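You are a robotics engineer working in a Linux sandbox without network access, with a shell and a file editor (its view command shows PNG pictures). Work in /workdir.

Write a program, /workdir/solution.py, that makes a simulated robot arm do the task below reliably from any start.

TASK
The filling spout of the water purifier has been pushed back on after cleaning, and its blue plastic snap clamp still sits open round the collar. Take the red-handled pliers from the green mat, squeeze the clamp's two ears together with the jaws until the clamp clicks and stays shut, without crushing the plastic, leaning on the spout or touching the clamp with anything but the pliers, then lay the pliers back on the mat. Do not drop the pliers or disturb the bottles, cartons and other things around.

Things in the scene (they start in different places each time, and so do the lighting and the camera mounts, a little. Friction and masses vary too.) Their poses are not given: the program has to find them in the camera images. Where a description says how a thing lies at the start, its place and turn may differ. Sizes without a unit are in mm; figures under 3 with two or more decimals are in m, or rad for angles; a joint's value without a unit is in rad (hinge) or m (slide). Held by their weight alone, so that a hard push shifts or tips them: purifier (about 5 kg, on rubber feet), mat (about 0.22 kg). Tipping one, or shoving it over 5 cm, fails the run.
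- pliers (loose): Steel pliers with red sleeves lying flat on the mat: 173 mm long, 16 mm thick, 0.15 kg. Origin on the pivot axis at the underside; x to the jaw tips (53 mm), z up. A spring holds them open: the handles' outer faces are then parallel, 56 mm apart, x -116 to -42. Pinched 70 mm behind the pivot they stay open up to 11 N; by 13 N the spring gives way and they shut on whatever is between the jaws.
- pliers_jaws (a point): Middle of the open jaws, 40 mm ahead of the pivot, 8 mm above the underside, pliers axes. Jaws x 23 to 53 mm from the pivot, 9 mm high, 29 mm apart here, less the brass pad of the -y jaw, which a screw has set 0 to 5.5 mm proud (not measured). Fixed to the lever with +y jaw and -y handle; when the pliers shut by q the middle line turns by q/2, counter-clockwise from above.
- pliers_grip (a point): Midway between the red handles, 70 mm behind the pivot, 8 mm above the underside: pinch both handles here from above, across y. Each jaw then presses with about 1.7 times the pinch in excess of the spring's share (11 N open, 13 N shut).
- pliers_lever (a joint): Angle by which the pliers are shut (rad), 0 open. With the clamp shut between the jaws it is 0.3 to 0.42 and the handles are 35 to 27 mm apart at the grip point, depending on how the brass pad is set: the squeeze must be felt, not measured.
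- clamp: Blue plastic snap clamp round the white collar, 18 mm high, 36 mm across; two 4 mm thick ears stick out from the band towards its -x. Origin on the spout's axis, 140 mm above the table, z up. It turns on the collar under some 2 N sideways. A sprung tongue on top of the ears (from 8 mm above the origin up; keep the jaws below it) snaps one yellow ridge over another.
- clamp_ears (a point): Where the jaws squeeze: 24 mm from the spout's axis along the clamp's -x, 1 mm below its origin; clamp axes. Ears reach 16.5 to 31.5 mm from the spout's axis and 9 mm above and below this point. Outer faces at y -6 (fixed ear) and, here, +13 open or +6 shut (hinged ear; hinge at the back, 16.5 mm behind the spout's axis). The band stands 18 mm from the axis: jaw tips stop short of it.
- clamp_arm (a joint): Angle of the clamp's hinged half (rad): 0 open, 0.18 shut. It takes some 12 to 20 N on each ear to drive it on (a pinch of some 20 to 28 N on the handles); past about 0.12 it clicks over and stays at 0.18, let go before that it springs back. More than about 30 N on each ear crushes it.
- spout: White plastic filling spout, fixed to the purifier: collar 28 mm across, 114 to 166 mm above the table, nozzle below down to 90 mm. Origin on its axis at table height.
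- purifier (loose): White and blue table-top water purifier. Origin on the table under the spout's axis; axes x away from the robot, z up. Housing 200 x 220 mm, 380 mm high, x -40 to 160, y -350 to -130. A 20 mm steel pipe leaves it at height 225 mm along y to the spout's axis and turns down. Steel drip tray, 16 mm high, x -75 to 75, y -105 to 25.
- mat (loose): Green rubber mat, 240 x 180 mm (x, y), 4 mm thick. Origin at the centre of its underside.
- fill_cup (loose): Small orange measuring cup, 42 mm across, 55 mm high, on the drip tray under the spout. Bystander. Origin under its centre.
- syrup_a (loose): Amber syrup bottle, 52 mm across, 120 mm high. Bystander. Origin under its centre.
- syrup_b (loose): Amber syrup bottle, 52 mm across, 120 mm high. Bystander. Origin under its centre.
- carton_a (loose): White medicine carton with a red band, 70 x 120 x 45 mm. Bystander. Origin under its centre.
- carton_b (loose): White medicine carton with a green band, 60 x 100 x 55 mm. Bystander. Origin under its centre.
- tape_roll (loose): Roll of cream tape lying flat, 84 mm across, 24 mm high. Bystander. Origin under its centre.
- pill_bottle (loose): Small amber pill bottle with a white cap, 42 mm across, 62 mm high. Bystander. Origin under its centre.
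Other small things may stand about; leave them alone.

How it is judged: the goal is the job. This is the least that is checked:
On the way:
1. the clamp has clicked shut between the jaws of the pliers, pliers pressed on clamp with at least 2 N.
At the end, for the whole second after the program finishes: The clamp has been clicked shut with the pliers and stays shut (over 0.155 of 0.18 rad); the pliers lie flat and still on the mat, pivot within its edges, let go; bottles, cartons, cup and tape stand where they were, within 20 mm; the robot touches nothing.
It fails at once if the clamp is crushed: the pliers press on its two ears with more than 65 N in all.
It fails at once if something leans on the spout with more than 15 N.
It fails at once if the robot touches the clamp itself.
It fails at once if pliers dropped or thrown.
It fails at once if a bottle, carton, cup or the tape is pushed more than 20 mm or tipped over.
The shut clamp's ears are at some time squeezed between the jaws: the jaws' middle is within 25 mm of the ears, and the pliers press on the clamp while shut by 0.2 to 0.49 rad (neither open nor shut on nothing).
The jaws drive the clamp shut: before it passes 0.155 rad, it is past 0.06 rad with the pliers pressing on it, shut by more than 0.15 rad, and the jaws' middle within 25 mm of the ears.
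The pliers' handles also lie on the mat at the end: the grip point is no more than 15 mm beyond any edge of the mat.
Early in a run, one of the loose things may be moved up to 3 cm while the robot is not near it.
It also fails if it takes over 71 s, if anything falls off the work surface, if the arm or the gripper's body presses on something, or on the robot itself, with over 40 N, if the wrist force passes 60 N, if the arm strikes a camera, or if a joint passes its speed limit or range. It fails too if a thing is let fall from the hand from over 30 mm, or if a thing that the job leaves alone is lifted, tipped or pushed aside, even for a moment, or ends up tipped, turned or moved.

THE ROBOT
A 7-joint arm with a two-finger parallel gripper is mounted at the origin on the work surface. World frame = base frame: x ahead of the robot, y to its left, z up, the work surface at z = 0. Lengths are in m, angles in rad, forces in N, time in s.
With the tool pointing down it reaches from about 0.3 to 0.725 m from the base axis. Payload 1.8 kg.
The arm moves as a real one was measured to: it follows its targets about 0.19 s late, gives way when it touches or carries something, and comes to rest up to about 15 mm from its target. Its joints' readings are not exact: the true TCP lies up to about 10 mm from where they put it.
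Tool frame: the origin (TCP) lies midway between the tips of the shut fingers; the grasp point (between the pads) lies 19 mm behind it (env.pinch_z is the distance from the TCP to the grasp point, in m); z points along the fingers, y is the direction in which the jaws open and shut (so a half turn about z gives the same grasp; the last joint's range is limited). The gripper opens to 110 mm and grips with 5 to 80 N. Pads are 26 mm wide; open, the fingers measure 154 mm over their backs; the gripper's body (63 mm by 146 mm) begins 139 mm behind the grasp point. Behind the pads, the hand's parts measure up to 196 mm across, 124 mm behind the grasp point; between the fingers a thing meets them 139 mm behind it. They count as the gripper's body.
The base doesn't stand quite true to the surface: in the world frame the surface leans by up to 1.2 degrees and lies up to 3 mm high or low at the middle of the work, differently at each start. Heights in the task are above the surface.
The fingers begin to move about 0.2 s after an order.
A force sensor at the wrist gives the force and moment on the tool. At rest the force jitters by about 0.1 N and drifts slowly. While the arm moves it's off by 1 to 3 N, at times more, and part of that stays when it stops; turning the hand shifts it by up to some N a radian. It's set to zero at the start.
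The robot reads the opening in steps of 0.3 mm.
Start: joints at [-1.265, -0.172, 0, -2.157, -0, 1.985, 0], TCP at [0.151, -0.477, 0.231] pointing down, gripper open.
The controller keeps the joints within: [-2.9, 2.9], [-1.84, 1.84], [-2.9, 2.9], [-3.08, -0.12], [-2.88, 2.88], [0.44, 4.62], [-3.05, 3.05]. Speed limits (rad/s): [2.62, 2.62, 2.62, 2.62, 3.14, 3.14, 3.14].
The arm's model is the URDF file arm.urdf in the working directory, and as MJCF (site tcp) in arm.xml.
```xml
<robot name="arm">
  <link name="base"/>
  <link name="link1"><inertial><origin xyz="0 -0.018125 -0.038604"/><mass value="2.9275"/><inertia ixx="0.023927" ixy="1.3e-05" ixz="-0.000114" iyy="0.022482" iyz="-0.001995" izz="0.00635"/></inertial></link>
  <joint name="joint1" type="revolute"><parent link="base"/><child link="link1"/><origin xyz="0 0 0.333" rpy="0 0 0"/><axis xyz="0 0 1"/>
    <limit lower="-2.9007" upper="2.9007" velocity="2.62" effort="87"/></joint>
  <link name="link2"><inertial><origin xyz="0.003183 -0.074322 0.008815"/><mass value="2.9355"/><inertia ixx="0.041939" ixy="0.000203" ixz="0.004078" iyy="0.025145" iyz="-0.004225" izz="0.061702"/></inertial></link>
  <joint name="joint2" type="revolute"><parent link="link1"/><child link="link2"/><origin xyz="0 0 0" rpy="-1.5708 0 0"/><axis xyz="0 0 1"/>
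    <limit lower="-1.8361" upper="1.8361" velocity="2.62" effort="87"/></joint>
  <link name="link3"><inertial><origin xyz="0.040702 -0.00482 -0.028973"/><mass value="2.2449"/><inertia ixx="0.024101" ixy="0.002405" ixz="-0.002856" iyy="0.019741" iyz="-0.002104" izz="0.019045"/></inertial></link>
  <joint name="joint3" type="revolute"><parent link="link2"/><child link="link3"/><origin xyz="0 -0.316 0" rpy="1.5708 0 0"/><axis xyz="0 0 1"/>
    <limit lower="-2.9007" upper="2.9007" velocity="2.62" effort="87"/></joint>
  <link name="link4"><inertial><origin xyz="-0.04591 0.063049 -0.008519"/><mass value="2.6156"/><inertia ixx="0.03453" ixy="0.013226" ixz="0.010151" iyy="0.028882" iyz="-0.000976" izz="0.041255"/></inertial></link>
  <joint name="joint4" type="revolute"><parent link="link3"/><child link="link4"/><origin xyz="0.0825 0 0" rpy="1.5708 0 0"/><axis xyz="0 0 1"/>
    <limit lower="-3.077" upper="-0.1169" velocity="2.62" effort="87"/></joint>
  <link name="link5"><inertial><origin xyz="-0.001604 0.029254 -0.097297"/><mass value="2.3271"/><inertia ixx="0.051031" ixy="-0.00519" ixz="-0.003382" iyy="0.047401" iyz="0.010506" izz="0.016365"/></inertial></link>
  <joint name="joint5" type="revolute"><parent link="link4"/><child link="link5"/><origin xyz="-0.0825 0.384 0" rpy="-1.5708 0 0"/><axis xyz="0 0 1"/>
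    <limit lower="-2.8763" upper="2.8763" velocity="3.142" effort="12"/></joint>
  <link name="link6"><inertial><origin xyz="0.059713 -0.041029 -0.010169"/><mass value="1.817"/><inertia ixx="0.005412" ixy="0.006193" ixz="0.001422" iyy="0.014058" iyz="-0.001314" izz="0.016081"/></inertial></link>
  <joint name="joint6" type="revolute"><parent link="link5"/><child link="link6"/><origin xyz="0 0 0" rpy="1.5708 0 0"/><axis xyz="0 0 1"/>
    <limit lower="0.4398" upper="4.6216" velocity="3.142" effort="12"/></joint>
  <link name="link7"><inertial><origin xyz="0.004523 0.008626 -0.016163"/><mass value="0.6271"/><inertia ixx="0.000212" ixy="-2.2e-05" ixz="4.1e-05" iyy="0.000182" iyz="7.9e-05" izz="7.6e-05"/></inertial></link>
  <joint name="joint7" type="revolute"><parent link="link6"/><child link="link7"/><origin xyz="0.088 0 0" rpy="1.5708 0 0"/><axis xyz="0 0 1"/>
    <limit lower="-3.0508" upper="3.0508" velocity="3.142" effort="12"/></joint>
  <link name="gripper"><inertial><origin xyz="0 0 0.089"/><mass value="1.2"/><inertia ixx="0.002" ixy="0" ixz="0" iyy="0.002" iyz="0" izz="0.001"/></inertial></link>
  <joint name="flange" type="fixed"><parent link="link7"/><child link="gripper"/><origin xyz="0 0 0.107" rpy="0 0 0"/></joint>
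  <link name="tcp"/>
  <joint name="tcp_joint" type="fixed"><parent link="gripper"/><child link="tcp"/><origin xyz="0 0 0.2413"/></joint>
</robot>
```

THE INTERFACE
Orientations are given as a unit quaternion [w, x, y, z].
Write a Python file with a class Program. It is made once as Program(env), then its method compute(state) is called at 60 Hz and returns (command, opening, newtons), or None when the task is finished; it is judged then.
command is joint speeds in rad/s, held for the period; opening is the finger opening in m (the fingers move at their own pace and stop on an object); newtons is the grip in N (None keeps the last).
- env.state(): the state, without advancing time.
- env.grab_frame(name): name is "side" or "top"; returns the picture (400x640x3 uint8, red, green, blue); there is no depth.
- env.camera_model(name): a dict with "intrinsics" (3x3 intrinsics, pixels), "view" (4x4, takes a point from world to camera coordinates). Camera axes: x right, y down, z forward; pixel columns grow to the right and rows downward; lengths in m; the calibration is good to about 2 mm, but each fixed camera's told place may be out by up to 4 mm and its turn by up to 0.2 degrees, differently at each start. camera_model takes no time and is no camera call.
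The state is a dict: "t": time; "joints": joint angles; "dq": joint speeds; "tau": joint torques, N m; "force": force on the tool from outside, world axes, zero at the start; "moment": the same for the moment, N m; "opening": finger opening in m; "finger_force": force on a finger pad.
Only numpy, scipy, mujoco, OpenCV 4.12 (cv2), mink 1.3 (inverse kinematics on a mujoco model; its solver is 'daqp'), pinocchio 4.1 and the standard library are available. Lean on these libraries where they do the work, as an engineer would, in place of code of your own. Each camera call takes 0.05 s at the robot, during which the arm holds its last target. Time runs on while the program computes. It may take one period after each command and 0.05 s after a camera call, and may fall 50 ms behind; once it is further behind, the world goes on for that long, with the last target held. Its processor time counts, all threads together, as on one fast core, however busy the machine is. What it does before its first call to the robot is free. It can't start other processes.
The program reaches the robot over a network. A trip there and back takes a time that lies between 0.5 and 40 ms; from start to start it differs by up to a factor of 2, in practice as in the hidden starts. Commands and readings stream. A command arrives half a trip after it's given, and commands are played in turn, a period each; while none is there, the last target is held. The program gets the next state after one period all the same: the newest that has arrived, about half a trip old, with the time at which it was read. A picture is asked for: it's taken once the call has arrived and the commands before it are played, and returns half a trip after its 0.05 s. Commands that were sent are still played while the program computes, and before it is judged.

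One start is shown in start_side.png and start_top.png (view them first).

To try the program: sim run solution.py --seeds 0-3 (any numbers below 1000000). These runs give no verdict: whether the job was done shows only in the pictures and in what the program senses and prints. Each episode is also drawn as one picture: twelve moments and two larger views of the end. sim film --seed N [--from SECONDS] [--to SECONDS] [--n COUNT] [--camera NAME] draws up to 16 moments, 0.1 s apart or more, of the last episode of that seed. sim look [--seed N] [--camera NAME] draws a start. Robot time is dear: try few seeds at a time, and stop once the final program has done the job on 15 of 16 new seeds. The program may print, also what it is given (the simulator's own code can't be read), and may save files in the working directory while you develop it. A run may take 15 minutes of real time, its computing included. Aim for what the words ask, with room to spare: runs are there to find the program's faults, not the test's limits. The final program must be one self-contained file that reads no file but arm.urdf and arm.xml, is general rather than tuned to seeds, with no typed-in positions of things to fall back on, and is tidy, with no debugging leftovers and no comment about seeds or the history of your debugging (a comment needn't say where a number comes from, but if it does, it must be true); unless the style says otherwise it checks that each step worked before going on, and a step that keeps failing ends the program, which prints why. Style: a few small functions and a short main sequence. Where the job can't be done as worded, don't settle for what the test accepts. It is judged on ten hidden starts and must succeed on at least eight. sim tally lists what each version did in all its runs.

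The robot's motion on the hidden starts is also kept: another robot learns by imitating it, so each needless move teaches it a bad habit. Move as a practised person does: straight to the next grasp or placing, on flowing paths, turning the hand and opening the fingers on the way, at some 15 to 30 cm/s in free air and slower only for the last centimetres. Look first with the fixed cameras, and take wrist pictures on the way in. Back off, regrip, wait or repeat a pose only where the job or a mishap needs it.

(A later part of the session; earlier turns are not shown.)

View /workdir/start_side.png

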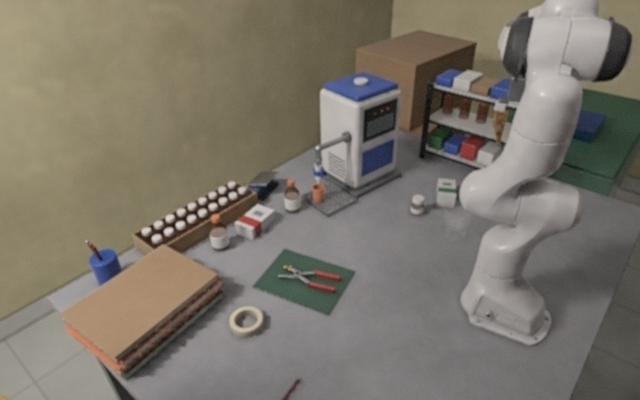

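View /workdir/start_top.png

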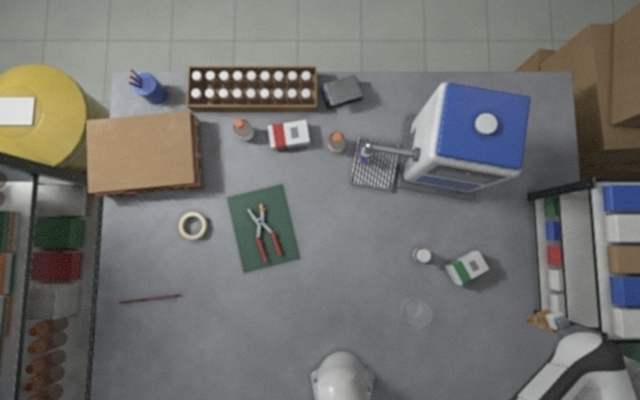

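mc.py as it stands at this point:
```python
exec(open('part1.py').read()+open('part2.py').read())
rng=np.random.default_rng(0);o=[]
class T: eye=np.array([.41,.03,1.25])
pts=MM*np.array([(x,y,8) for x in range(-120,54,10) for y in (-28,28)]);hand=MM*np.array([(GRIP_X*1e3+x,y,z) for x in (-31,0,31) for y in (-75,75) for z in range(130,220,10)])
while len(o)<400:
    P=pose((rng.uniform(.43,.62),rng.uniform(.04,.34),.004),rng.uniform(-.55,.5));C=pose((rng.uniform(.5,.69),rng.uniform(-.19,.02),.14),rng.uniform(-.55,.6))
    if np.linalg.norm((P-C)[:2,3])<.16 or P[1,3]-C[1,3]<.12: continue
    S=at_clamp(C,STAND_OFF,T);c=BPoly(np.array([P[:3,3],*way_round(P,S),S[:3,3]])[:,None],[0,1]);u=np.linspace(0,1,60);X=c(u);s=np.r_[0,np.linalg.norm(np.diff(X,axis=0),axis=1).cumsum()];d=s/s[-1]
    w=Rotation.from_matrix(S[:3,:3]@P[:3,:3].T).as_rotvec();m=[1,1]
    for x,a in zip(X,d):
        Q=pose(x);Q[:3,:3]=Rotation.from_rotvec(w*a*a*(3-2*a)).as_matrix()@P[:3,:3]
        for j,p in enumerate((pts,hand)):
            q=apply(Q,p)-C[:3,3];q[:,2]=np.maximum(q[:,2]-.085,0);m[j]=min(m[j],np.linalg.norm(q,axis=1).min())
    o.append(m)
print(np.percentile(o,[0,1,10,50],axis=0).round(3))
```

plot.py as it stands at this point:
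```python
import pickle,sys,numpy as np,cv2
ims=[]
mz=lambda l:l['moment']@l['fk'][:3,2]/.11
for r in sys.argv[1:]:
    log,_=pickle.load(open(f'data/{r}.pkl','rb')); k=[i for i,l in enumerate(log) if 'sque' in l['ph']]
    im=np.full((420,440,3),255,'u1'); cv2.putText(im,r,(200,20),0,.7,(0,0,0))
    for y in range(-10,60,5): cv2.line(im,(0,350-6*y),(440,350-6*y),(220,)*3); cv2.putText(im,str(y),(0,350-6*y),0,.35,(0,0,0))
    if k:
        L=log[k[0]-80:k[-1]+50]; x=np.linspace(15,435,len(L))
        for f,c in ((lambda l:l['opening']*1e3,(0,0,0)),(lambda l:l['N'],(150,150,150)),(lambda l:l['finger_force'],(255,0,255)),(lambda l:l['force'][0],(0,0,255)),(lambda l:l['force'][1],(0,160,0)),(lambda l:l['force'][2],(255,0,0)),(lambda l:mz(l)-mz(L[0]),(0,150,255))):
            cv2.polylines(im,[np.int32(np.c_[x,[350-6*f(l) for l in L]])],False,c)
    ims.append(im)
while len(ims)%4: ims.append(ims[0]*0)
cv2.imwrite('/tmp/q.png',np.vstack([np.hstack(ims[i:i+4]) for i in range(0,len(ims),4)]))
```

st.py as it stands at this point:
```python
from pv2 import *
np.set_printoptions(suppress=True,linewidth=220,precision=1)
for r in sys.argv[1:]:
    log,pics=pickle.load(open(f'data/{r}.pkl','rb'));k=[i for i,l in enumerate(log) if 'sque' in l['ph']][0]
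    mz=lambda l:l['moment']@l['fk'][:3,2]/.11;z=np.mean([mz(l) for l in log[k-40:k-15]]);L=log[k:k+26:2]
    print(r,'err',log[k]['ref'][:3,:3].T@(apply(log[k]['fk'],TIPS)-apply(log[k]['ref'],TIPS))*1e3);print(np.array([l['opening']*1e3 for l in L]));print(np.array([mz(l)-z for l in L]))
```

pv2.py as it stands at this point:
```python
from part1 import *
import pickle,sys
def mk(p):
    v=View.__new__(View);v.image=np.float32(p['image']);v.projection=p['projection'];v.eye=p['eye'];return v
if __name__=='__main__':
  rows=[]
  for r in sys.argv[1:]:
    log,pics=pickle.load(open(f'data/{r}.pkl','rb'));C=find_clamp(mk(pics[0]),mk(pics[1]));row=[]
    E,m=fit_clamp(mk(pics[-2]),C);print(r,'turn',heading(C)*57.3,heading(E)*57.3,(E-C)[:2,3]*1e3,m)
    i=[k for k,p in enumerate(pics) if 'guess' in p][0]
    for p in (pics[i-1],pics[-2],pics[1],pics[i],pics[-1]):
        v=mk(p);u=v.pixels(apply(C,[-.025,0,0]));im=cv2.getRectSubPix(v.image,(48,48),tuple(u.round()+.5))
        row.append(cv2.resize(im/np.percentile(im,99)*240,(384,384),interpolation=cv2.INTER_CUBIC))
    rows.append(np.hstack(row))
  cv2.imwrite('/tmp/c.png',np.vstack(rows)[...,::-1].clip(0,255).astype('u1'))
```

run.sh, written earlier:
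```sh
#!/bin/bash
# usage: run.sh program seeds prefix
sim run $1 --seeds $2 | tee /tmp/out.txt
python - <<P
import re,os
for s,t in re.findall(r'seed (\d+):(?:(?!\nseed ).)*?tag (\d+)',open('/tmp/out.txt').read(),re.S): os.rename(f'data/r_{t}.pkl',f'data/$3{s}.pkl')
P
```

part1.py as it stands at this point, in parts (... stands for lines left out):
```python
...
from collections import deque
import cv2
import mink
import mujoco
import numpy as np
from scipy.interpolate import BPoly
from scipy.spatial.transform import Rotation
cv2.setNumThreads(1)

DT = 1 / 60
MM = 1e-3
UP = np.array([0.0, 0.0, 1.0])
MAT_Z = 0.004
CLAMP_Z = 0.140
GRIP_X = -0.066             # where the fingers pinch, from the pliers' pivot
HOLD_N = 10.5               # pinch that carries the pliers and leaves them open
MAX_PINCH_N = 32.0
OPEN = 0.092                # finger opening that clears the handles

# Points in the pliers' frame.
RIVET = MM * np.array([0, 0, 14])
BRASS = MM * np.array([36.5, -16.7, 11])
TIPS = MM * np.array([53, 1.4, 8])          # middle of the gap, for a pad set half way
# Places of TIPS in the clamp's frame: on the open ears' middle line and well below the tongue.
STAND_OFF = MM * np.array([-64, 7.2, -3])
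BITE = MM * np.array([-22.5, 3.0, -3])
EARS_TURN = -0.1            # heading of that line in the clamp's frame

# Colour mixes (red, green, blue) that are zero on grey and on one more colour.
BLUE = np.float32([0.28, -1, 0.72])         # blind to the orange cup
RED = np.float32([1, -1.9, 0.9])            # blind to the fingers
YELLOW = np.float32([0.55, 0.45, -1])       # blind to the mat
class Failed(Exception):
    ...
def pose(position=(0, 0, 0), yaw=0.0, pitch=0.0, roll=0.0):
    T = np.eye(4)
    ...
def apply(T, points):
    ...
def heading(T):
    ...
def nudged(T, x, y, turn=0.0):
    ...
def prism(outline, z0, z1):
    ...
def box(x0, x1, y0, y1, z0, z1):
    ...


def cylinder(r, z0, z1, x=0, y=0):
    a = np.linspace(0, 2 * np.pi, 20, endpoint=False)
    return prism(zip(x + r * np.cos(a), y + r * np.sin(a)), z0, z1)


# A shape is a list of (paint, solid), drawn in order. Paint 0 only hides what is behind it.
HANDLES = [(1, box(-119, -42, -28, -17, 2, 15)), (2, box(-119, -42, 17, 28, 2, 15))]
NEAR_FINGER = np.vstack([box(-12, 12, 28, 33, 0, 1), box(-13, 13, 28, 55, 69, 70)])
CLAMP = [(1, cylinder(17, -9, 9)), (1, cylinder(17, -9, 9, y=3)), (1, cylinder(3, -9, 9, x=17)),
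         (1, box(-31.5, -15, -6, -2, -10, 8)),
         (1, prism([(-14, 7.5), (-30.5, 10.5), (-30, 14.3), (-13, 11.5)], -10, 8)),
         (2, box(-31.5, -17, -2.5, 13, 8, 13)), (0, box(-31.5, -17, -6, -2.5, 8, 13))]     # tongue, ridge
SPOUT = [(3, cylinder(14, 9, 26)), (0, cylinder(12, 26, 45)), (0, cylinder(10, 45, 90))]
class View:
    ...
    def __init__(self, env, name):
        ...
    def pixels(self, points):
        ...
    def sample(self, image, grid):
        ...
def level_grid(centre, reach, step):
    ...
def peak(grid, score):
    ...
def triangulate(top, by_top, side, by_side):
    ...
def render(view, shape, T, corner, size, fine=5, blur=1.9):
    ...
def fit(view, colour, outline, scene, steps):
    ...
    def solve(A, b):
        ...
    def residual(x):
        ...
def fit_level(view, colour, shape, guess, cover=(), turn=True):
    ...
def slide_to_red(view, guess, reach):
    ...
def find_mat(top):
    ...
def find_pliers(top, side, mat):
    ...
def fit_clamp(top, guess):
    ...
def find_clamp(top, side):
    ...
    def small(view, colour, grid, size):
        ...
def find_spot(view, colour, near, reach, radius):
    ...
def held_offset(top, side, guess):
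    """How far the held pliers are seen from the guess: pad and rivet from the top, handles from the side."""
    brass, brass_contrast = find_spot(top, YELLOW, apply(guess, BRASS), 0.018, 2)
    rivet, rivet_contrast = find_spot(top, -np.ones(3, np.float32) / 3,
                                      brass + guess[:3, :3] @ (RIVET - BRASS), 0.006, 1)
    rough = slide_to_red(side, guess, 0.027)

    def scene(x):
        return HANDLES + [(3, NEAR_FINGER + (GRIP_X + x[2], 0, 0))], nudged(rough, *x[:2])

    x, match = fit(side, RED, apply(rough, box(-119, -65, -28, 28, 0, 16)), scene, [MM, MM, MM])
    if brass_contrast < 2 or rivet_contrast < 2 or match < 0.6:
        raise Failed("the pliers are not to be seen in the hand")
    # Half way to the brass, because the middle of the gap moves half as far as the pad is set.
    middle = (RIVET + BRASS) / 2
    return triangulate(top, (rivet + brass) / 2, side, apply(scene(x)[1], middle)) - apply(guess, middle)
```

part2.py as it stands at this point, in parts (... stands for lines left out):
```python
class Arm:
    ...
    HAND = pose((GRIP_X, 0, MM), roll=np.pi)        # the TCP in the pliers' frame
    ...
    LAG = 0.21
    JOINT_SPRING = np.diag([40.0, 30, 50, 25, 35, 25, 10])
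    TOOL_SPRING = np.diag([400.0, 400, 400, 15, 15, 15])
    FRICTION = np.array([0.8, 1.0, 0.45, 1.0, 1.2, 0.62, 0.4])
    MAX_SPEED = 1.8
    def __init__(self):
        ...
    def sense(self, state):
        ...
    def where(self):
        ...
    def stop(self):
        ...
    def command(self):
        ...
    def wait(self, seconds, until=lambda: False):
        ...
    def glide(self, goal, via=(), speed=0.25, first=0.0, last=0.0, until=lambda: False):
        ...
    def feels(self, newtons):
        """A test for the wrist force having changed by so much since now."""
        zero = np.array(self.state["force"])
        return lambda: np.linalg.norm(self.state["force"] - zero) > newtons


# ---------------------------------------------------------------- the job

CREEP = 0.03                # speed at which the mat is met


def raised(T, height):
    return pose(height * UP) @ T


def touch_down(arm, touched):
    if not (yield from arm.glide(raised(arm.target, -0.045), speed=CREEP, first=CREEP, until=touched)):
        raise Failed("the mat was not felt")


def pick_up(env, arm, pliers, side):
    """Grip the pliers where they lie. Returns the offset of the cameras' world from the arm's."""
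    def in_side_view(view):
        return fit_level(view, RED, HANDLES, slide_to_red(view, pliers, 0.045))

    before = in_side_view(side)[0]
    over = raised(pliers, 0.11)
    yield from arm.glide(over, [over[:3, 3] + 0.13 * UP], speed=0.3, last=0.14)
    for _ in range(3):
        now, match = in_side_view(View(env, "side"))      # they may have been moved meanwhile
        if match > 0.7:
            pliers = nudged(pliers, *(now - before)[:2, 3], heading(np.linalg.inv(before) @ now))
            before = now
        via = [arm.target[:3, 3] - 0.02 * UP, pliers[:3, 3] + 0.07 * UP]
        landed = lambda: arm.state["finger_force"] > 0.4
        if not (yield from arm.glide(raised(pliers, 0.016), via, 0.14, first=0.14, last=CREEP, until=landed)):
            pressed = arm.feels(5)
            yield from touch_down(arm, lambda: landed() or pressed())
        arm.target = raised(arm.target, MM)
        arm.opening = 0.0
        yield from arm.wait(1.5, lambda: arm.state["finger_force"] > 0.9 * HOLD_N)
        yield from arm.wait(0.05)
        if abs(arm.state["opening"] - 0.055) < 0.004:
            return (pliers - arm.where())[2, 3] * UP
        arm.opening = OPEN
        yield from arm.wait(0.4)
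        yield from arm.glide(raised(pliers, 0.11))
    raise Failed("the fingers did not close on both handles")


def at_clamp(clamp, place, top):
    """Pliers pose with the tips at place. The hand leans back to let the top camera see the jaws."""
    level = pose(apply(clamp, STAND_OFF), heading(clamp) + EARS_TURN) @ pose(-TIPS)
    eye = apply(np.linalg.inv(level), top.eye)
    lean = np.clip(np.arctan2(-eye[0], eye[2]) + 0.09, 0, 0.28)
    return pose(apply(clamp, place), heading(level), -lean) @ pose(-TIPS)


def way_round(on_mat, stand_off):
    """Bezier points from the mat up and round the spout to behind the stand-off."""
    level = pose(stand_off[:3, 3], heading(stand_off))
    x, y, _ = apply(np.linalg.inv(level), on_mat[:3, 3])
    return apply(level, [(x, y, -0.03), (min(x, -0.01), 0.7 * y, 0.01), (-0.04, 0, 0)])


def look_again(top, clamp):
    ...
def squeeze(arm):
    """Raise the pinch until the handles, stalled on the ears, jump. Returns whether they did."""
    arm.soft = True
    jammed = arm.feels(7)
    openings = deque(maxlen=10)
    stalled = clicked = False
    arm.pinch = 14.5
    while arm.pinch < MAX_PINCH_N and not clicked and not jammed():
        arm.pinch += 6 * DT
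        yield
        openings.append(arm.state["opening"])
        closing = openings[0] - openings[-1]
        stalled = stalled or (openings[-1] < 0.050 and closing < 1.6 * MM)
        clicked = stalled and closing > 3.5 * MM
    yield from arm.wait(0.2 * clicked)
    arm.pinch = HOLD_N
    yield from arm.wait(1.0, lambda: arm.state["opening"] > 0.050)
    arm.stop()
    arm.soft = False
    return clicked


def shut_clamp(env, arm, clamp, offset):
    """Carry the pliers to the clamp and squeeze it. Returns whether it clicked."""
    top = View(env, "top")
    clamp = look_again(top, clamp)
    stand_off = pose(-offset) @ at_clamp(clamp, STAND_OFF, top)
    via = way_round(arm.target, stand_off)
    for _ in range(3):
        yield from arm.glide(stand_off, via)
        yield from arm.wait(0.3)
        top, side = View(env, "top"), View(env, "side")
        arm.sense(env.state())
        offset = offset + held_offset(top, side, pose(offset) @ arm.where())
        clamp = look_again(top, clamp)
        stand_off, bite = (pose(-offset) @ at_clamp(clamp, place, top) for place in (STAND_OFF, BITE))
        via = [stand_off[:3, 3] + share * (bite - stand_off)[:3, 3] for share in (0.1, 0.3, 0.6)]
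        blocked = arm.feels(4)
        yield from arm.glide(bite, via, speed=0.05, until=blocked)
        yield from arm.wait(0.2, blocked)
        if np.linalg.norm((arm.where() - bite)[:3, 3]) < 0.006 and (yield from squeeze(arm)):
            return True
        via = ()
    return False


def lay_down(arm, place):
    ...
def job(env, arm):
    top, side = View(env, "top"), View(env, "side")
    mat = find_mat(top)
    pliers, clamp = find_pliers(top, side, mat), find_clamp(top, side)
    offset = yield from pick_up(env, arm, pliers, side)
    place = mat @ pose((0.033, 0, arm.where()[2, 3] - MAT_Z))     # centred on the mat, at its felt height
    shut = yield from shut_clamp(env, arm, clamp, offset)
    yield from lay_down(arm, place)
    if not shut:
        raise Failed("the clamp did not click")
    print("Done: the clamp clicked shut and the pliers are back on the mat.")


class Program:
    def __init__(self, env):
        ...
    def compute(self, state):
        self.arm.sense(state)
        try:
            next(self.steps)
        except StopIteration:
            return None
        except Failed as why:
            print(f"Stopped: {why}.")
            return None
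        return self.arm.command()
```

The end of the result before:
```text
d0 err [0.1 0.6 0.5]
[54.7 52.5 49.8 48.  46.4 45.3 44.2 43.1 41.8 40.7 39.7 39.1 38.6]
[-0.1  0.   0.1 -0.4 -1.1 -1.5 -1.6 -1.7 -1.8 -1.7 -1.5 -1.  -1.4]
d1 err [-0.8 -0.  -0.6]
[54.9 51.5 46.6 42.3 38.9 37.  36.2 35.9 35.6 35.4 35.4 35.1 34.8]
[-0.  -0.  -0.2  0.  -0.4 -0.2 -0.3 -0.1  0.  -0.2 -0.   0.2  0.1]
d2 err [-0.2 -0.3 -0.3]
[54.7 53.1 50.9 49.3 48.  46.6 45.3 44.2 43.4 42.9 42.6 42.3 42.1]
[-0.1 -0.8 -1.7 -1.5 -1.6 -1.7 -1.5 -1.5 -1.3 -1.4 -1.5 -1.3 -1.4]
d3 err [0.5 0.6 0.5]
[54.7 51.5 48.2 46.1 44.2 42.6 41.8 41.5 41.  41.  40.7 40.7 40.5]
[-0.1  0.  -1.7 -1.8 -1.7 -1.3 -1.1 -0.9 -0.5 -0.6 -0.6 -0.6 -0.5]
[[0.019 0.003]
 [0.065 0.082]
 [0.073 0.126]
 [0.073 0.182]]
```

```bash
cd /workdir; python - <<'E'
s=open('part1.py').read()
s=s.replace("[-22.5, 3.0, -3]","[-22.5, 0.8, -3]").replace("[-64, 7.2, -3]","[-64, 5.0, -3]")
s=s.replace("on the open ears' middle line and well below the tongue.\n","well below the tongue, and on the line along which,\n# in trials, both jaws met the open ears together.\n")
s=s.replace("GRIP_X = -0.066","GRIP_X = -0.065")
s=s.replace('''handles from the side."""''','''handles from the side.

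    None if they are not clearly seen.
    """''').replace('''        raise Failed("the pliers are not to be seen in the hand")''','''        return None''')
open('part1.py','w').write(s)
s=open('part2.py').read()
s=s.replace("[(x, y, -0.03), (min(x, -0.01), 0.7 * y, 0.01), (-0.04, 0, 0)]","[(x, y, -0.03), (min(x, -0.01 - 0.4 * x), y, 0.01), (-0.04, 0, 0)]")
s=s.replace("CREEP = 0.03 ","CREEP = 0.025")
a=s.index("def pick_up");b=s.index("def at_clamp")
s=s[:a]+'''def pick_up(env, arm, pliers, side):
    """Grip the pliers where they lie. Returns how much higher the cameras see them than the arm feels them."""
    def in_side_view(view):
        return fit_level(view, RED, HANDLES, slide_to_red(view, pliers, 0.045))

    def landed():
        return arm.state["finger_force"] > 0.3

    before = in_side_view(side)[0]
    via = [pliers[:3, 3] + 0.24 * UP]
    for attempt in range(TRIES):
        passing = 0.0 if attempt else 0.14
        yield from arm.glide(raised(pliers, 0.11), via, speed=0.3, last=passing)
        now, match = in_side_view(View(env, "side"))      # they may have been moved meanwhile
        if match > 0.7:
            pliers = nudged(pliers, *(now - before)[:2, 3], heading(np.linalg.inv(before) @ now))
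            before = now
        via = [arm.target[:3, 3] - 0.02 * UP, pliers[:3, 3] + 0.08 * UP, pliers[:3, 3] + 0.06 * UP]
        if not (yield from arm.glide(raised(pliers, 0.016), via, 0.14, passing, CREEP, landed)):
            pressed = arm.feels(5)
            yield from touch_down(arm, lambda: landed() or pressed())
        arm.target = raised(arm.target, MM)
        arm.opening = 0.0
        yield from arm.wait(1.5, lambda: arm.state["finger_force"] > 0.9 * HOLD_N and arm.state["opening"] < 0.06)
        yield from arm.wait(0.05)
        if holds_pliers(arm):
            return (pliers - arm.where())[2, 3] * UP
        print("The fingers missed the handles.")
        arm.opening, via = OPEN, ()
        yield from arm.wait(0.4)
    raise Failed("the pliers could not be gripped")


'''+s[b:]
s=s.replace("def touch_down(",'''def holds_pliers(arm):
    return abs(arm.state["opening"] - 0.055) < 0.004


def touch_down(''').replace("CREEP = 0.025","TRIES = 3\nCREEP = 0.025")
a=s.index("def shut_clamp");b=s.index("def job")
s=s[:a]+'''def slip_over_ears(arm, stand_off, bite):
    """Line up and advance the open jaws. Returns whether they got there without running into an ear."""
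    via = [stand_off[:3, 3] + share * (bite - stand_off)[:3, 3] for share in (0.1, 0.3, 0.6)]
    blocked = arm.feels(3.5)
    if not (yield from arm.glide(bite, via, speed=0.05, until=blocked)):
        yield from arm.wait(0.25, blocked)
    return (apply(bite, TIPS) - apply(arm.where(), TIPS)) @ bite[:3, 0] < 3.5 * MM


def shut_clamp(env, arm, clamp, offset):
    """Carry the pliers to the clamp and squeeze it. Returns None, or what went wrong last.

    offset is the place where the cameras see the pliers less the place where the joints put them.
    """
    top = View(env, "top")
    clamp = look_again(top, clamp)
    stand_off = pose(-offset) @ at_clamp(clamp, STAND_OFF, top)
    yield from arm.glide(stand_off, way_round(arm.target, stand_off))
    for attempt, aside in enumerate((0, -2 * MM, 2 * MM)):
        if attempt:
            yield from arm.glide(stand_off, speed=0.07)
        yield from arm.wait(0.3)
        if not holds_pliers(arm):
            return "the pliers have slipped in the fingers"
        top, side = View(env, "top"), View(env, "side")
        arm.sense(env.state())
        seen = held_offset(top, side, pose(offset) @ arm.where())
        if seen is None:
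            trouble = "the jaws are not to be seen"
            stand_off = stand_off @ pose((-0.01, 0, 0), pitch=-0.04)
        else:
            offset = offset + seen
            clamp = look_again(top, clamp)
            stand_off, bite = (pose(-offset) @ at_clamp(clamp, place + (0, aside, 0), top)
                               for place in (STAND_OFF, BITE))
            if not (yield from slip_over_ears(arm, stand_off, bite)):
                trouble = "a jaw ran into the clamp"
            elif not (yield from squeeze(arm)):
                trouble = "the clamp did not click"
            else:
                return None
        print(f"Try {attempt + 1}: {trouble}.")
    return trouble


def lay_down(arm, place):
    """Draw the jaws straight off the ears, carry the pliers to place and let go."""
    clear = pose(pose(yaw=heading(arm.target))[:3, 0] * -0.03) @ arm.target
    yield from arm.glide(clear, speed=0.08, last=0.08)
    yield from arm.glide(raised(place, 0.012), way_round(place, clear)[::-1], first=0.08, last=CREEP)
    pressed = arm.feels(3.5)
    yield from touch_down(arm, lambda: pressed() and arm.where()[2, 3] < place[2, 3] + 0.008)
    arm.opening = 0.08
    yield from arm.wait(1.5, lambda: arm.state["opening"] > 0.066)
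    if arm.state["opening"] < 0.06:
        raise Failed("the fingers did not let go")
    yield from arm.glide(raised(arm.target, 0.07))


'''+s[b:]
s=s.replace('''    shut = yield from shut_clamp''','''    trouble = yield from shut_clamp''').replace('''    if not shut:
        raise Failed("the clamp did not click")
''','''    if trouble:
        raise Failed(trouble)
    side = View(env, "side")
    if fit_level(side, RED, HANDLES, slide_to_red(side, pose(offset) @ place, 0.024))[1] < 0.6:
        raise Failed("the pliers are not to be seen where they were laid")
''')
open('part2.py','w').write(s)
E
python mc.py; cat part1.py part2.py hook.py > dev.py; ./run.sh dev.py 8-15 e | grep -v -e drawn -e tag; E="e8 e9 e10 e11 e12 e13 e14 e15"; python plot.py $E; python st.py $E; python pv2.py $E
```

View /tmp/q.png

```text
[[0.036 0.008]
 [0.072 0.088]
 [0.072 0.142]
 [0.072 0.182]]
seed 8: ran (17.87 s, 0.07 s of it while the program computed)
  peaks (forces smoothed over 0.04 s; joint_speed as a share of its limit): {'wrist_N': 7.48, 'joint_speed': 0.32}
  printed:
    clamp [ 625.3 -108.2  137. ] -5.1 0.94 | clamp [ 624.9 -108.   136.6] -6.1 0.94 | held [-0.5  3.6  1.9] match 0.93 c 12 24 b-r [ 36.2 -14.6  -2.9] finger -6.1
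    clamp [ 625.4 -108.2  136.6] -5.8 0.94 | Done: the clamp clicked shut and the pliers are back on the mat.
seed 9: ran (16.95 s, 0.05 s of it while the program computed)
  peaks (forces smoothed over 0.04 s; joint_speed as a share of its limit): {'wrist_N': 7.19, 'joint_speed': 0.32}
  printed:
    clamp [580.7 -52.1 137. ] -7.2 0.98 | clamp [582.9 -53.  124.6] -8.0 0.98 | held [-2.   3.6  0.1] match 0.94 c 10 22 b-r [ 38.1 -16.   -3.3] finger -3.6
    clamp [582.8 -53.5 124.6] -6.0 0.98 | Done: the clamp clicked shut and the pliers are back on the mat.
seed 10: ran (17.04 s, 0.05 s of it while the program computed)
  peaks (forces smoothed over 0.04 s; joint_speed as a share of its limit): {'wrist_N': 8.02, 'joint_speed': 0.3}
  printed:
    clamp [ 634.2 -160.7  137. ] -25.9 0.97 | clamp [ 635.9 -162.1  129. ] -26.6 0.97 | held [-1.9 -1.9 -1.8] match 0.94 c 14 15 b-r [ 36.7 -16.   -3. ] finger -3.0
    clamp [ 635.9 -162.1  129. ] -26.4 0.97 | Done: the clamp clicked shut and the pliers are back on the mat.
seed 11: ran (17.29 s, 0.05 s of it while the program computed)
  peaks (forces smoothed over 0.04 s; joint_speed as a share of its limit): {'wrist_N': 6.98, 'joint_speed': 0.27}
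  printed:
    clamp [ 639.5 -101.9  137. ] 4.3 0.96 | clamp [ 638.9 -101.4  139.8] 3.3 0.96 | held [-0.7  2.8  3.2] match 0.92 c 9 25 b-r [ 34.8 -14.8  -2.6] finger -9.8
    clamp [ 639.6 -100.6  139.8] 2.4 0.96 | Done: the clamp clicked shut and the pliers are back on the mat.
seed 12: ran (18.77 s)
  peaks (forces smoothed over 0.04 s; joint_speed as a share of its limit): {'wrist_N': 6.13, 'joint_speed': 0.29}
  printed:
    clamp [ 666.2 -137.7  137. ] 9.2 0.99 | clamp [ 665.  -136.8  142.2] 7.9 0.99 | held [-1.4  5.2  3.5] match 0.96 c 11 22 b-r [ 37.4 -15.9  -3.2] finger -2.6
    clamp [ 664.6 -136.6  142.2] 8.1 0.99 | Done: the clamp clicked shut and the pliers are back on the mat.
seed 13: ran (17.91 s)
  peaks (forces smoothed over 0.04 s; joint_speed as a share of its limit): {'wrist_N': 7.59, 'joint_speed': 0.36}
  printed:
    clamp [ 488.5 -138.8  137. ] 12.7 0.98 | clamp [ 488.8 -139.2  134.2] 13.0 0.98 | held [1.3 5.8 0.6] match 0.95 c 10 19 b-r [ 36.6 -17.5  -3. ] finger -1.4
    clamp [ 488.7 -139.5  134.2] 12.5 0.98 | Done: the clamp clicked shut and the pliers are back on the mat.
seed 14: ran (17.5 s)
  peaks (forces smoothed over 0.04 s; joint_speed as a share of its limit): {'wrist_N': 7.23, 'joint_speed': 0.31}
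  printed:
    clamp [643.  -79.1 137. ] -7.6 0.97 | clamp [641.7 -78.5 142.8] -7.9 0.97 | held [-0.9  0.2  0. ] match 0.88 c 12 18 b-r [ 35.4 -18.6  -2.8] finger -8.8
    clamp [642.1 -78.1 142.8] -8.4 0.97 | Done: the clamp clicked shut and the pliers are back on the mat.
seed 15: ran (16.65 s)
  peaks (forces smoothed over 0.04 s; joint_speed as a share of its limit): {'wrist_N': 7.0, 'joint_speed': 0.31}
  printed:
    clamp [525.2 -10.5 137. ] -19.0 0.96 | clamp [525.7 -10.6 131.5] -18.5 0.96 | held [-1.5 -0.2  1.4] match 0.92 c 13 21 b-r [ 35.6 -18.2  -2.9] finger -13.2
    clamp [525.7 -10.8 131.5] -18.2 0.96 | Done: the clamp clicked shut and the pliers are back on the mat.
8 run
e8 err [ 0.7 -0.1  0.2]
[54.7 52.  48.8 46.6 45.  43.7 42.6 42.1 41.5 41.3 41.  40.7 40.5]
[ 0.   0.1  0.  -1.4 -1.6 -1.8 -1.5 -1.5 -1.5 -1.4 -1.3 -1.4 -1.3]
e9 err [0.5 0.  0.2]
[54.7 52.8 50.7 48.8 47.7 46.6 45.8 45.3 45.  44.8 44.8 44.5 44.5]
[-0.1 -0.1  0.1 -0.1  0.9  1.1  0.5 -0.2 -0.3 -0.4 -0.5 -0.5 -0.5]
e10 err [-0.4  0.1 -0.1]
[54.7 52.  48.8 46.6 44.8 43.4 42.3 41.  40.5 39.9 39.7 39.4 39.1]
[ 0.  -0.   0.   0.  -1.1 -1.8 -1.8 -1.3 -1.5 -1.4 -1.5 -1.3 -1.3]
e11 err [-0.   0.9 -0.1]
[53.9 49.8 45.6 42.3 40.2 39.4 38.9 38.6 38.3 38.3 38.1 37.8 37.8]
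[-0.1  0.1 -1.  -1.8 -1.3 -0.9 -0.5 -0.6 -0.6 -0.6 -0.7 -0.8 -0.7]
e12 err [0.7 1.5 0.2]
[54.7 51.7 49.  46.6 44.5 42.6 41.8 41.  40.7 40.5 40.2 40.2 39.9]
[-0.   0.2  0.   0.  -0.  -0.7 -0.5 -0.4  0.   0.1  0.2  0.   0. ]
e13 err [-0.3 -1.3  0.1]
[54.7 53.1 50.1 48.2 46.6 45.3 44.2 42.9 41.8 40.5 39.1 38.6 38.3]
[ 0.1 -0.   0.6  1.4  1.4  1.7  2.   2.   2.   2.   1.8  1.7  1.6]
e14 err [-0.1  0.  -0. ]
[54.9 51.2 46.9 43.4 40.5 38.3 37.3 36.7 36.4 36.2 35.9 35.9 35.6]
[-0.2 -0.2  0.   0.   1.3  1.3  0.6 -0.  -0.1  0.1  0.   0.2 -0.2]
e15 err [ 0.3 -0.1  0.2]
[54.7 51.5 47.4 44.2 41.5 39.4 38.3 37.8 37.5 37.3 37.3 37.  36.7]
[-0.1 -0.   0.  -0.1 -0.5 -0.7 -0.7 -0.8 -0.8 -0.7 -0.8 -0.9 -0.8]
e8 turn -5.109473233716597 4.6361919624876355 [-0.23568898 -1.90244659] 0.9563613899970271
e9 turn -7.225958135189158 5.732884560516384 [ 0.04096832 -1.2310159 ] 0.9717825663627134
e10 turn -25.94507166647929 -13.811714834646201 [ 0.08349246 -1.51706345] 0.9517020890779314
e11 turn 4.295520758169157 16.53741529140613 [ 1.00637074 -2.04686664] 0.9636311405983082
e12 turn 9.180754031957823 23.17729231042698 [-0.08049382 -1.41845159] 0.9825577007732802
e13 turn 12.671012230946657 27.67678330970639 [-0.27489431 -2.763749  ] 0.975553855959178
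e14 turn -7.561357344081961 4.068363095324971 [-0.26734564 -1.37460872] 0.9671886931912962
e15 turn -19.031933101317026 -7.8661454159738575 [-0.38334922 -1.39467403] 0.9565169470927475
```

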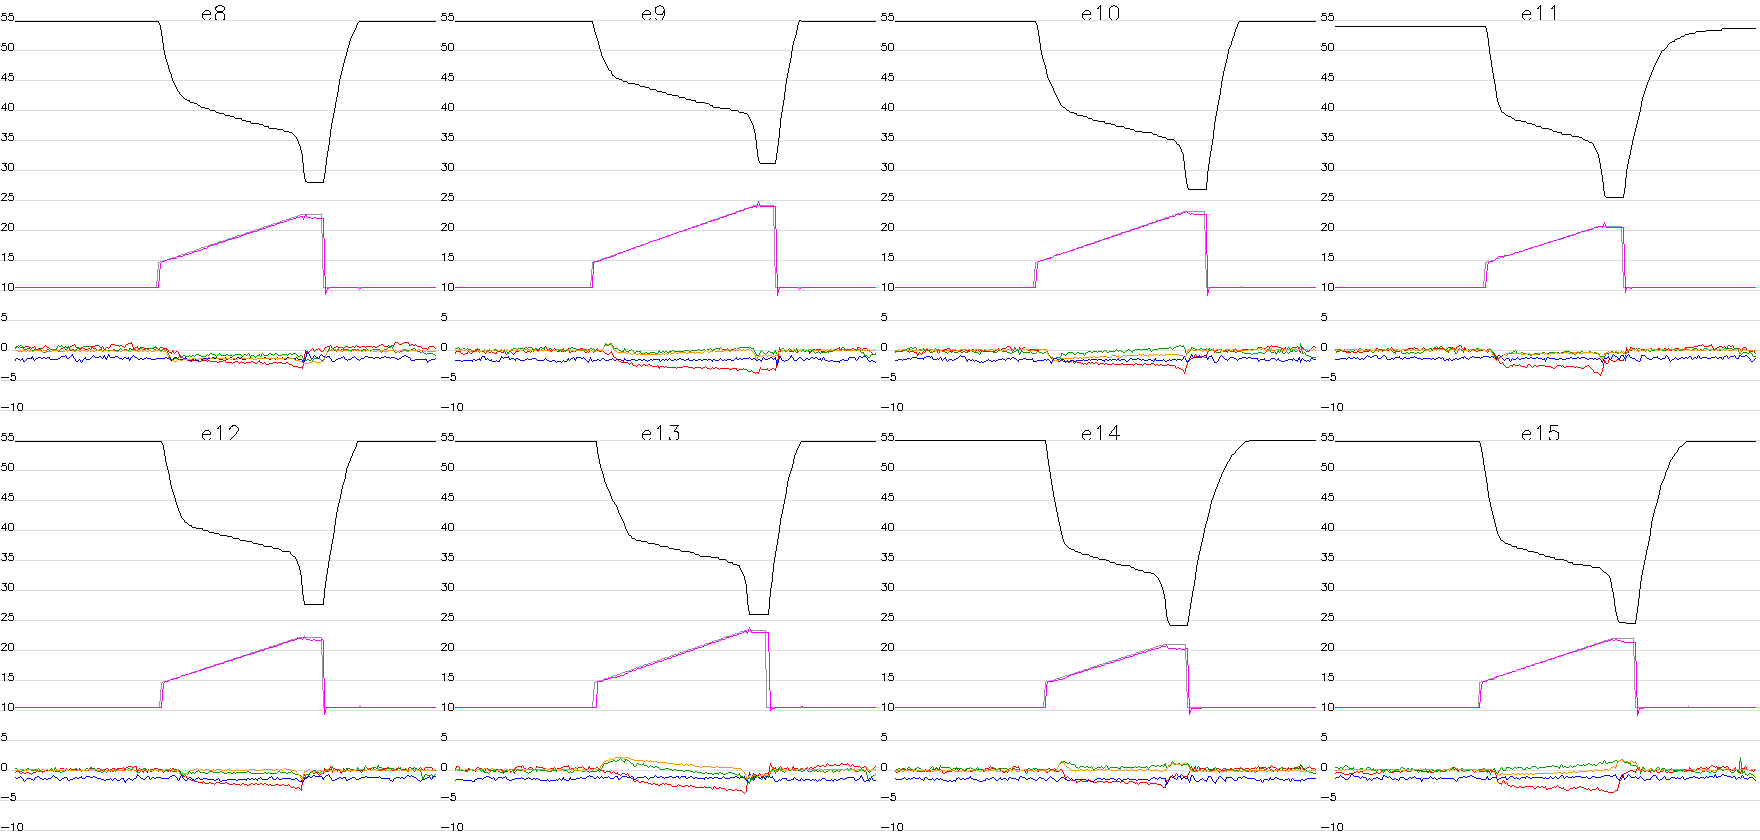

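```bash
cd /workdir; cat > chk.py <<'E'
from pv2 import *
np.set_printoptions(suppress=True,linewidth=220,precision=1)
ims=[]
for r in sys.argv[1:]:
    log,pics=pickle.load(open(f'data/{r}.pkl','rb'));V=[mk(p) for p in pics];i=[k for k,p in enumerate(pics) if 'guess' in p][0]
    g=pics[i]['guess'];g=pose(held_offset(V[i-1],V[i],g))@g;b=apply(g,BRASS)
    bz=(triangulate(V[i-1],find_spot(V[i-1],YELLOW,b,.008,2)[0],V[i],find_spot(V[i],YELLOW,b,.01,2)[0])-b)[2]*1e3 if heading(g)>-.1 else np.nan
    M=find_mat(V[0]);P=find_pliers(V[0],V[1],M);C=find_clamp(V[0],V[1]);P0=fit_level(V[2],RED,HANDLES,slide_to_red(V[2],P,.045))[0];C0=fit_clamp(V[i-1],C)[0];e=[]
    for a in np.arange(8)*np.pi/4:
        d=.03*np.cos(a),.03*np.sin(a),.2*np.cos(3*a);Q,m=fit_level(V[2],RED,HANDLES,slide_to_red(V[2],nudged(P0,*d),.045));K,n=fit_clamp(V[i-1],nudged(C0,*d))
        e.append([abs(Q-P0)[:2,3].max()*1e3,100-100*m,abs(apply(K,BITE)-apply(C0,BITE)).max()*1e3,100-100*n])
    P1=fit_level(V[1],RED,HANDLES,slide_to_red(V[1],P,.045))[0]
    pl=M@pose((.033,0,P[2,3]-.004));E,m=fit_level(V[-1],RED,HANDLES,slide_to_red(V[-1],pl,.024))
    L=[l for l in log if 'lay_.touc' in l['ph']];z0=[l for l in log if 'shut' in l['ph']][0]['fk'][2,3]
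    fz=np.interp([3,5,8,12],[(l['fk'][2,3]-z0)*1e3 for l in L][::-1],np.convolve([l['force'][2] for l in L],np.ones(3)/3,'same')[::-1])
    Ce,mc=fit_clamp(V[-2],C0)
    print(r,'brass dz %.1f'%bz,'shifted-guess err',np.max(e,0),'moved',(P0-P1)[:2,3]*1e3,(C0-C)[:2,3]*1e3,'end on mat',(np.linalg.inv(M)@E)[:2,3]*1e3,'%.2f'%m,'Fz',fz,'band %.1f (%.2f)'%((np.linalg.inv(C0)@Ce)[1,3]*1e3,mc))
    ims.append(np.vstack([(128+V[-2].image-V[0].image)[70:330,140:560],V[-1].image[130:360,120:540]*1.2]))
cv2.imwrite('/tmp/c.png',np.vstack([np.hstack(ims[i:i+4]) for i in range(0,len(ims),4)])[...,::-1].clip(0,255).astype('u1'))
E
OMP_NUM_THREADS=1 python chk.py e8 e9 e10 e11 e12 e13 e14 e15
```

View /tmp/c.png

```text
e8 brass dz nan shifted-guess err [0.8 6.5 0.1 6.4] moved [0.4 0.5] [-0.  -0.2] end on mat [29.3 -3.2] 0.94 Fz [-1.4 -1.2 -1.7 -1.9] band -1.8 (0.96)
e9 brass dz nan shifted-guess err [0.9 8.6 0.1 2.3] moved [-0.  0.] [0.1 0.2] end on mat [32.5  1.3] 0.90 Fz [-1.5 -1.3 -1.3 -2. ] band -1.4 (0.97)
e10 brass dz nan shifted-guess err [1.5 5.4 0.2 3.4] moved [-0.2  0.7] [ 0.2 -0.3] end on mat [33.7 -2.3] 0.94 Fz [-1.3 -1.5 -1.6 -2. ] band -1.4 (0.95)
e11 brass dz -1.9 shifted-guess err [0.6 5.9 0.1 4.1] moved [-0.1 -0.3] [ 0.6 -0. ] end on mat [40.4  0. ] 0.92 Fz [-1.  -1.3 -1.3 -1.6] band -2.0 (0.96)
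e12 brass dz -1.2 shifted-guess err [0.5 7.2 0.1 1.5] moved [ 0.1 -0.3] [-0.2 -0.1] end on mat [35.7  0.5] 0.90 Fz [-1.2 -1.1 -1.2 -1.9] band -0.8 (0.98)
e13 brass dz -4.6 shifted-guess err [0.5 4.4 0.1 2. ] moved [-0.2  0.2] [ 0.  -0.6] end on mat [30.  -0.2] 0.93 Fz [-1.4 -1.4 -1.5 -2.4] band -2.1 (0.98)
e14 brass dz nan shifted-guess err [0.4 4.5 0.1 3.1] moved [ 0.  -0.2] [ 0.3 -0.1] end on mat [35.9  0.2] 0.93 Fz [-0.6 -1.6 -1.4 -2.1] band -1.8 (0.97)
e15 brass dz nan shifted-guess err [0.5 5.4 0.2 4.5] moved [-0.1  0.3] [-0.1  0.4] end on mat [32.7 -3.4] 0.89 Fz [-1.1 -1.4 -1.3 -1.5] band -1.8 (0.96)
```

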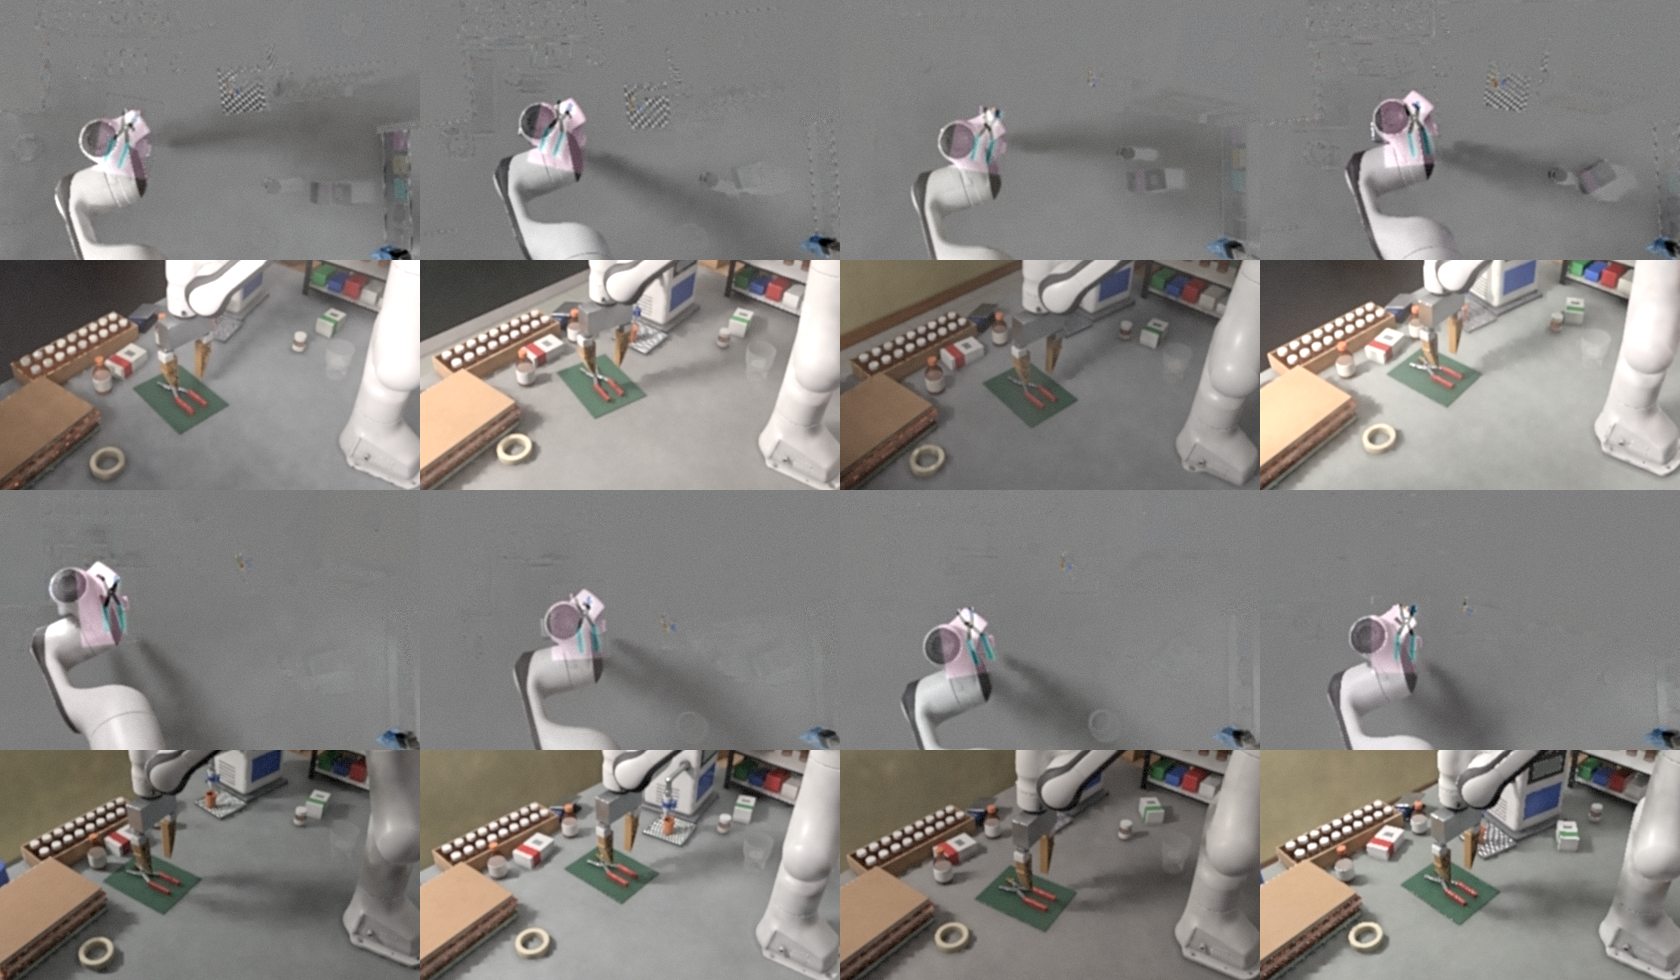

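```bash
cd /workdir; python - <<'E'
s=open('part1.py').read()+open('part2.py').read()
for a,b in [("GRIP_X = -0.065","GRIP_X = -0.063"),("HOLD_N = 10.5 ","HOLD_N = 9.8  "),
 ("openings[-1] < 0.050 and closing < 1.6 * MM","openings[-1] < 0.047 and closing < 1.2 * MM"),("arm.feels(7)","arm.feels(6)"),
 ("TRIES = 3\n",""),("range(TRIES)","range(3)"),("CREEP = 0.025 ","CREEP = 0.025 "),
 ("# A shape is a list of (paint, solid), drawn in order. Paint 0 only hides what is behind it.","# A shape is a list of (paint, solid), drawn in order. The fit finds the colours of paints 1 to 3;\n# paint 0 only hides what is behind it."),
 ('''    """Fit''','''    """Fit''')]:
    s=s.replace(a,b)
open('solution.py','w').write(s)
E
cat solution.py hook.py > fault.py; cat >> fault.py <<'E'
_so=slip_over_ears;_n=[]
def slip_over_ears(arm,a,b):
    _n.append(1);d=pose((0,.007*(len(_n)==1),0));return (yield from _so(arm,a@d,b@d))
_td=touch_down;_m=[]
def touch_down(arm,t):
    _m.append(1)
    if len(_m)==1 and arm.target[1,3]>.2: yield from arm.glide(raised(arm.target,.02));yield from arm.wait(.3)
    else: yield from _td(arm,t)
E
./run.sh fault.py 4-5 f | grep -v -e drawn -e tag; python plot.py f4 f5; python chk.py f4 f5
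```

View /tmp/q.png

```text
seed 4: ran (26.61 s, 0.11 s of it while the program computed)
  peaks (forces smoothed over 0.04 s; joint_speed as a share of its limit): {'wrist_N': 6.47, 'joint_speed': 0.33}
  printed:
    clamp [ 596.9 -122.2  137. ] 0.0 0.92 | The fingers missed the handles.
    clamp [ 597.5 -122.7  134.8] 0.3 0.91 | held [1.6 1.7 0.8] match 0.83 c 13 18 b-r [ 36.9 -12.6  -3.1] finger -8.6
    clamp [ 597.4 -122.4  134.8] 0.5 0.92 | Try 1: a jaw ran into the clamp.
    held [0.7 0.  0.9] match 0.86 c 12 19 b-r [ 37.4 -12.9  -3.2] finger -8.3
    clamp [ 597.2 -122.4  134.8] -0.2 0.92 | Done: the clamp clicked shut and the pliers are back on the mat.
seed 5: ran (17.18 s, 0.06 s of it while the program computed)
  peaks (forces smoothed over 0.04 s; joint_speed as a share of its limit): {'wrist_N': 6.84, 'joint_speed': 0.34}
  printed:
    clamp [586.6  13.  137. ] 8.1 0.96 | clamp [586.8  13.2 136.5] 6.4 0.97 | held [-2.   4.5  3.1] match 0.95 c 12 19 b-r [ 36.3 -16.   -3. ] finger -6.6
    clamp [586.7  12.7 136.5] 6.8 0.96 | Done: the clamp clicked shut and the pliers are back on the mat.
2 run
f4 brass dz -3.2 shifted-guess err [0.7 6.7 0.2 8. ] moved [0.1 0.8] [0.1 0.4] end on mat [40.2 -0.5] 0.91 Fz [-1.1 -1.1 -1.5 -1.7] band -2.0 (0.93)
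f5 brass dz -6.6 shifted-guess err [ 0.8 11.6  0.2  4.8] moved [-0.1 -1.1] [ 0.2 -0.1] end on mat [35.   1.3] 0.86 Fz [-1.1 -1.6 -1.2 -1.7] band -1.3 (0.96)
```

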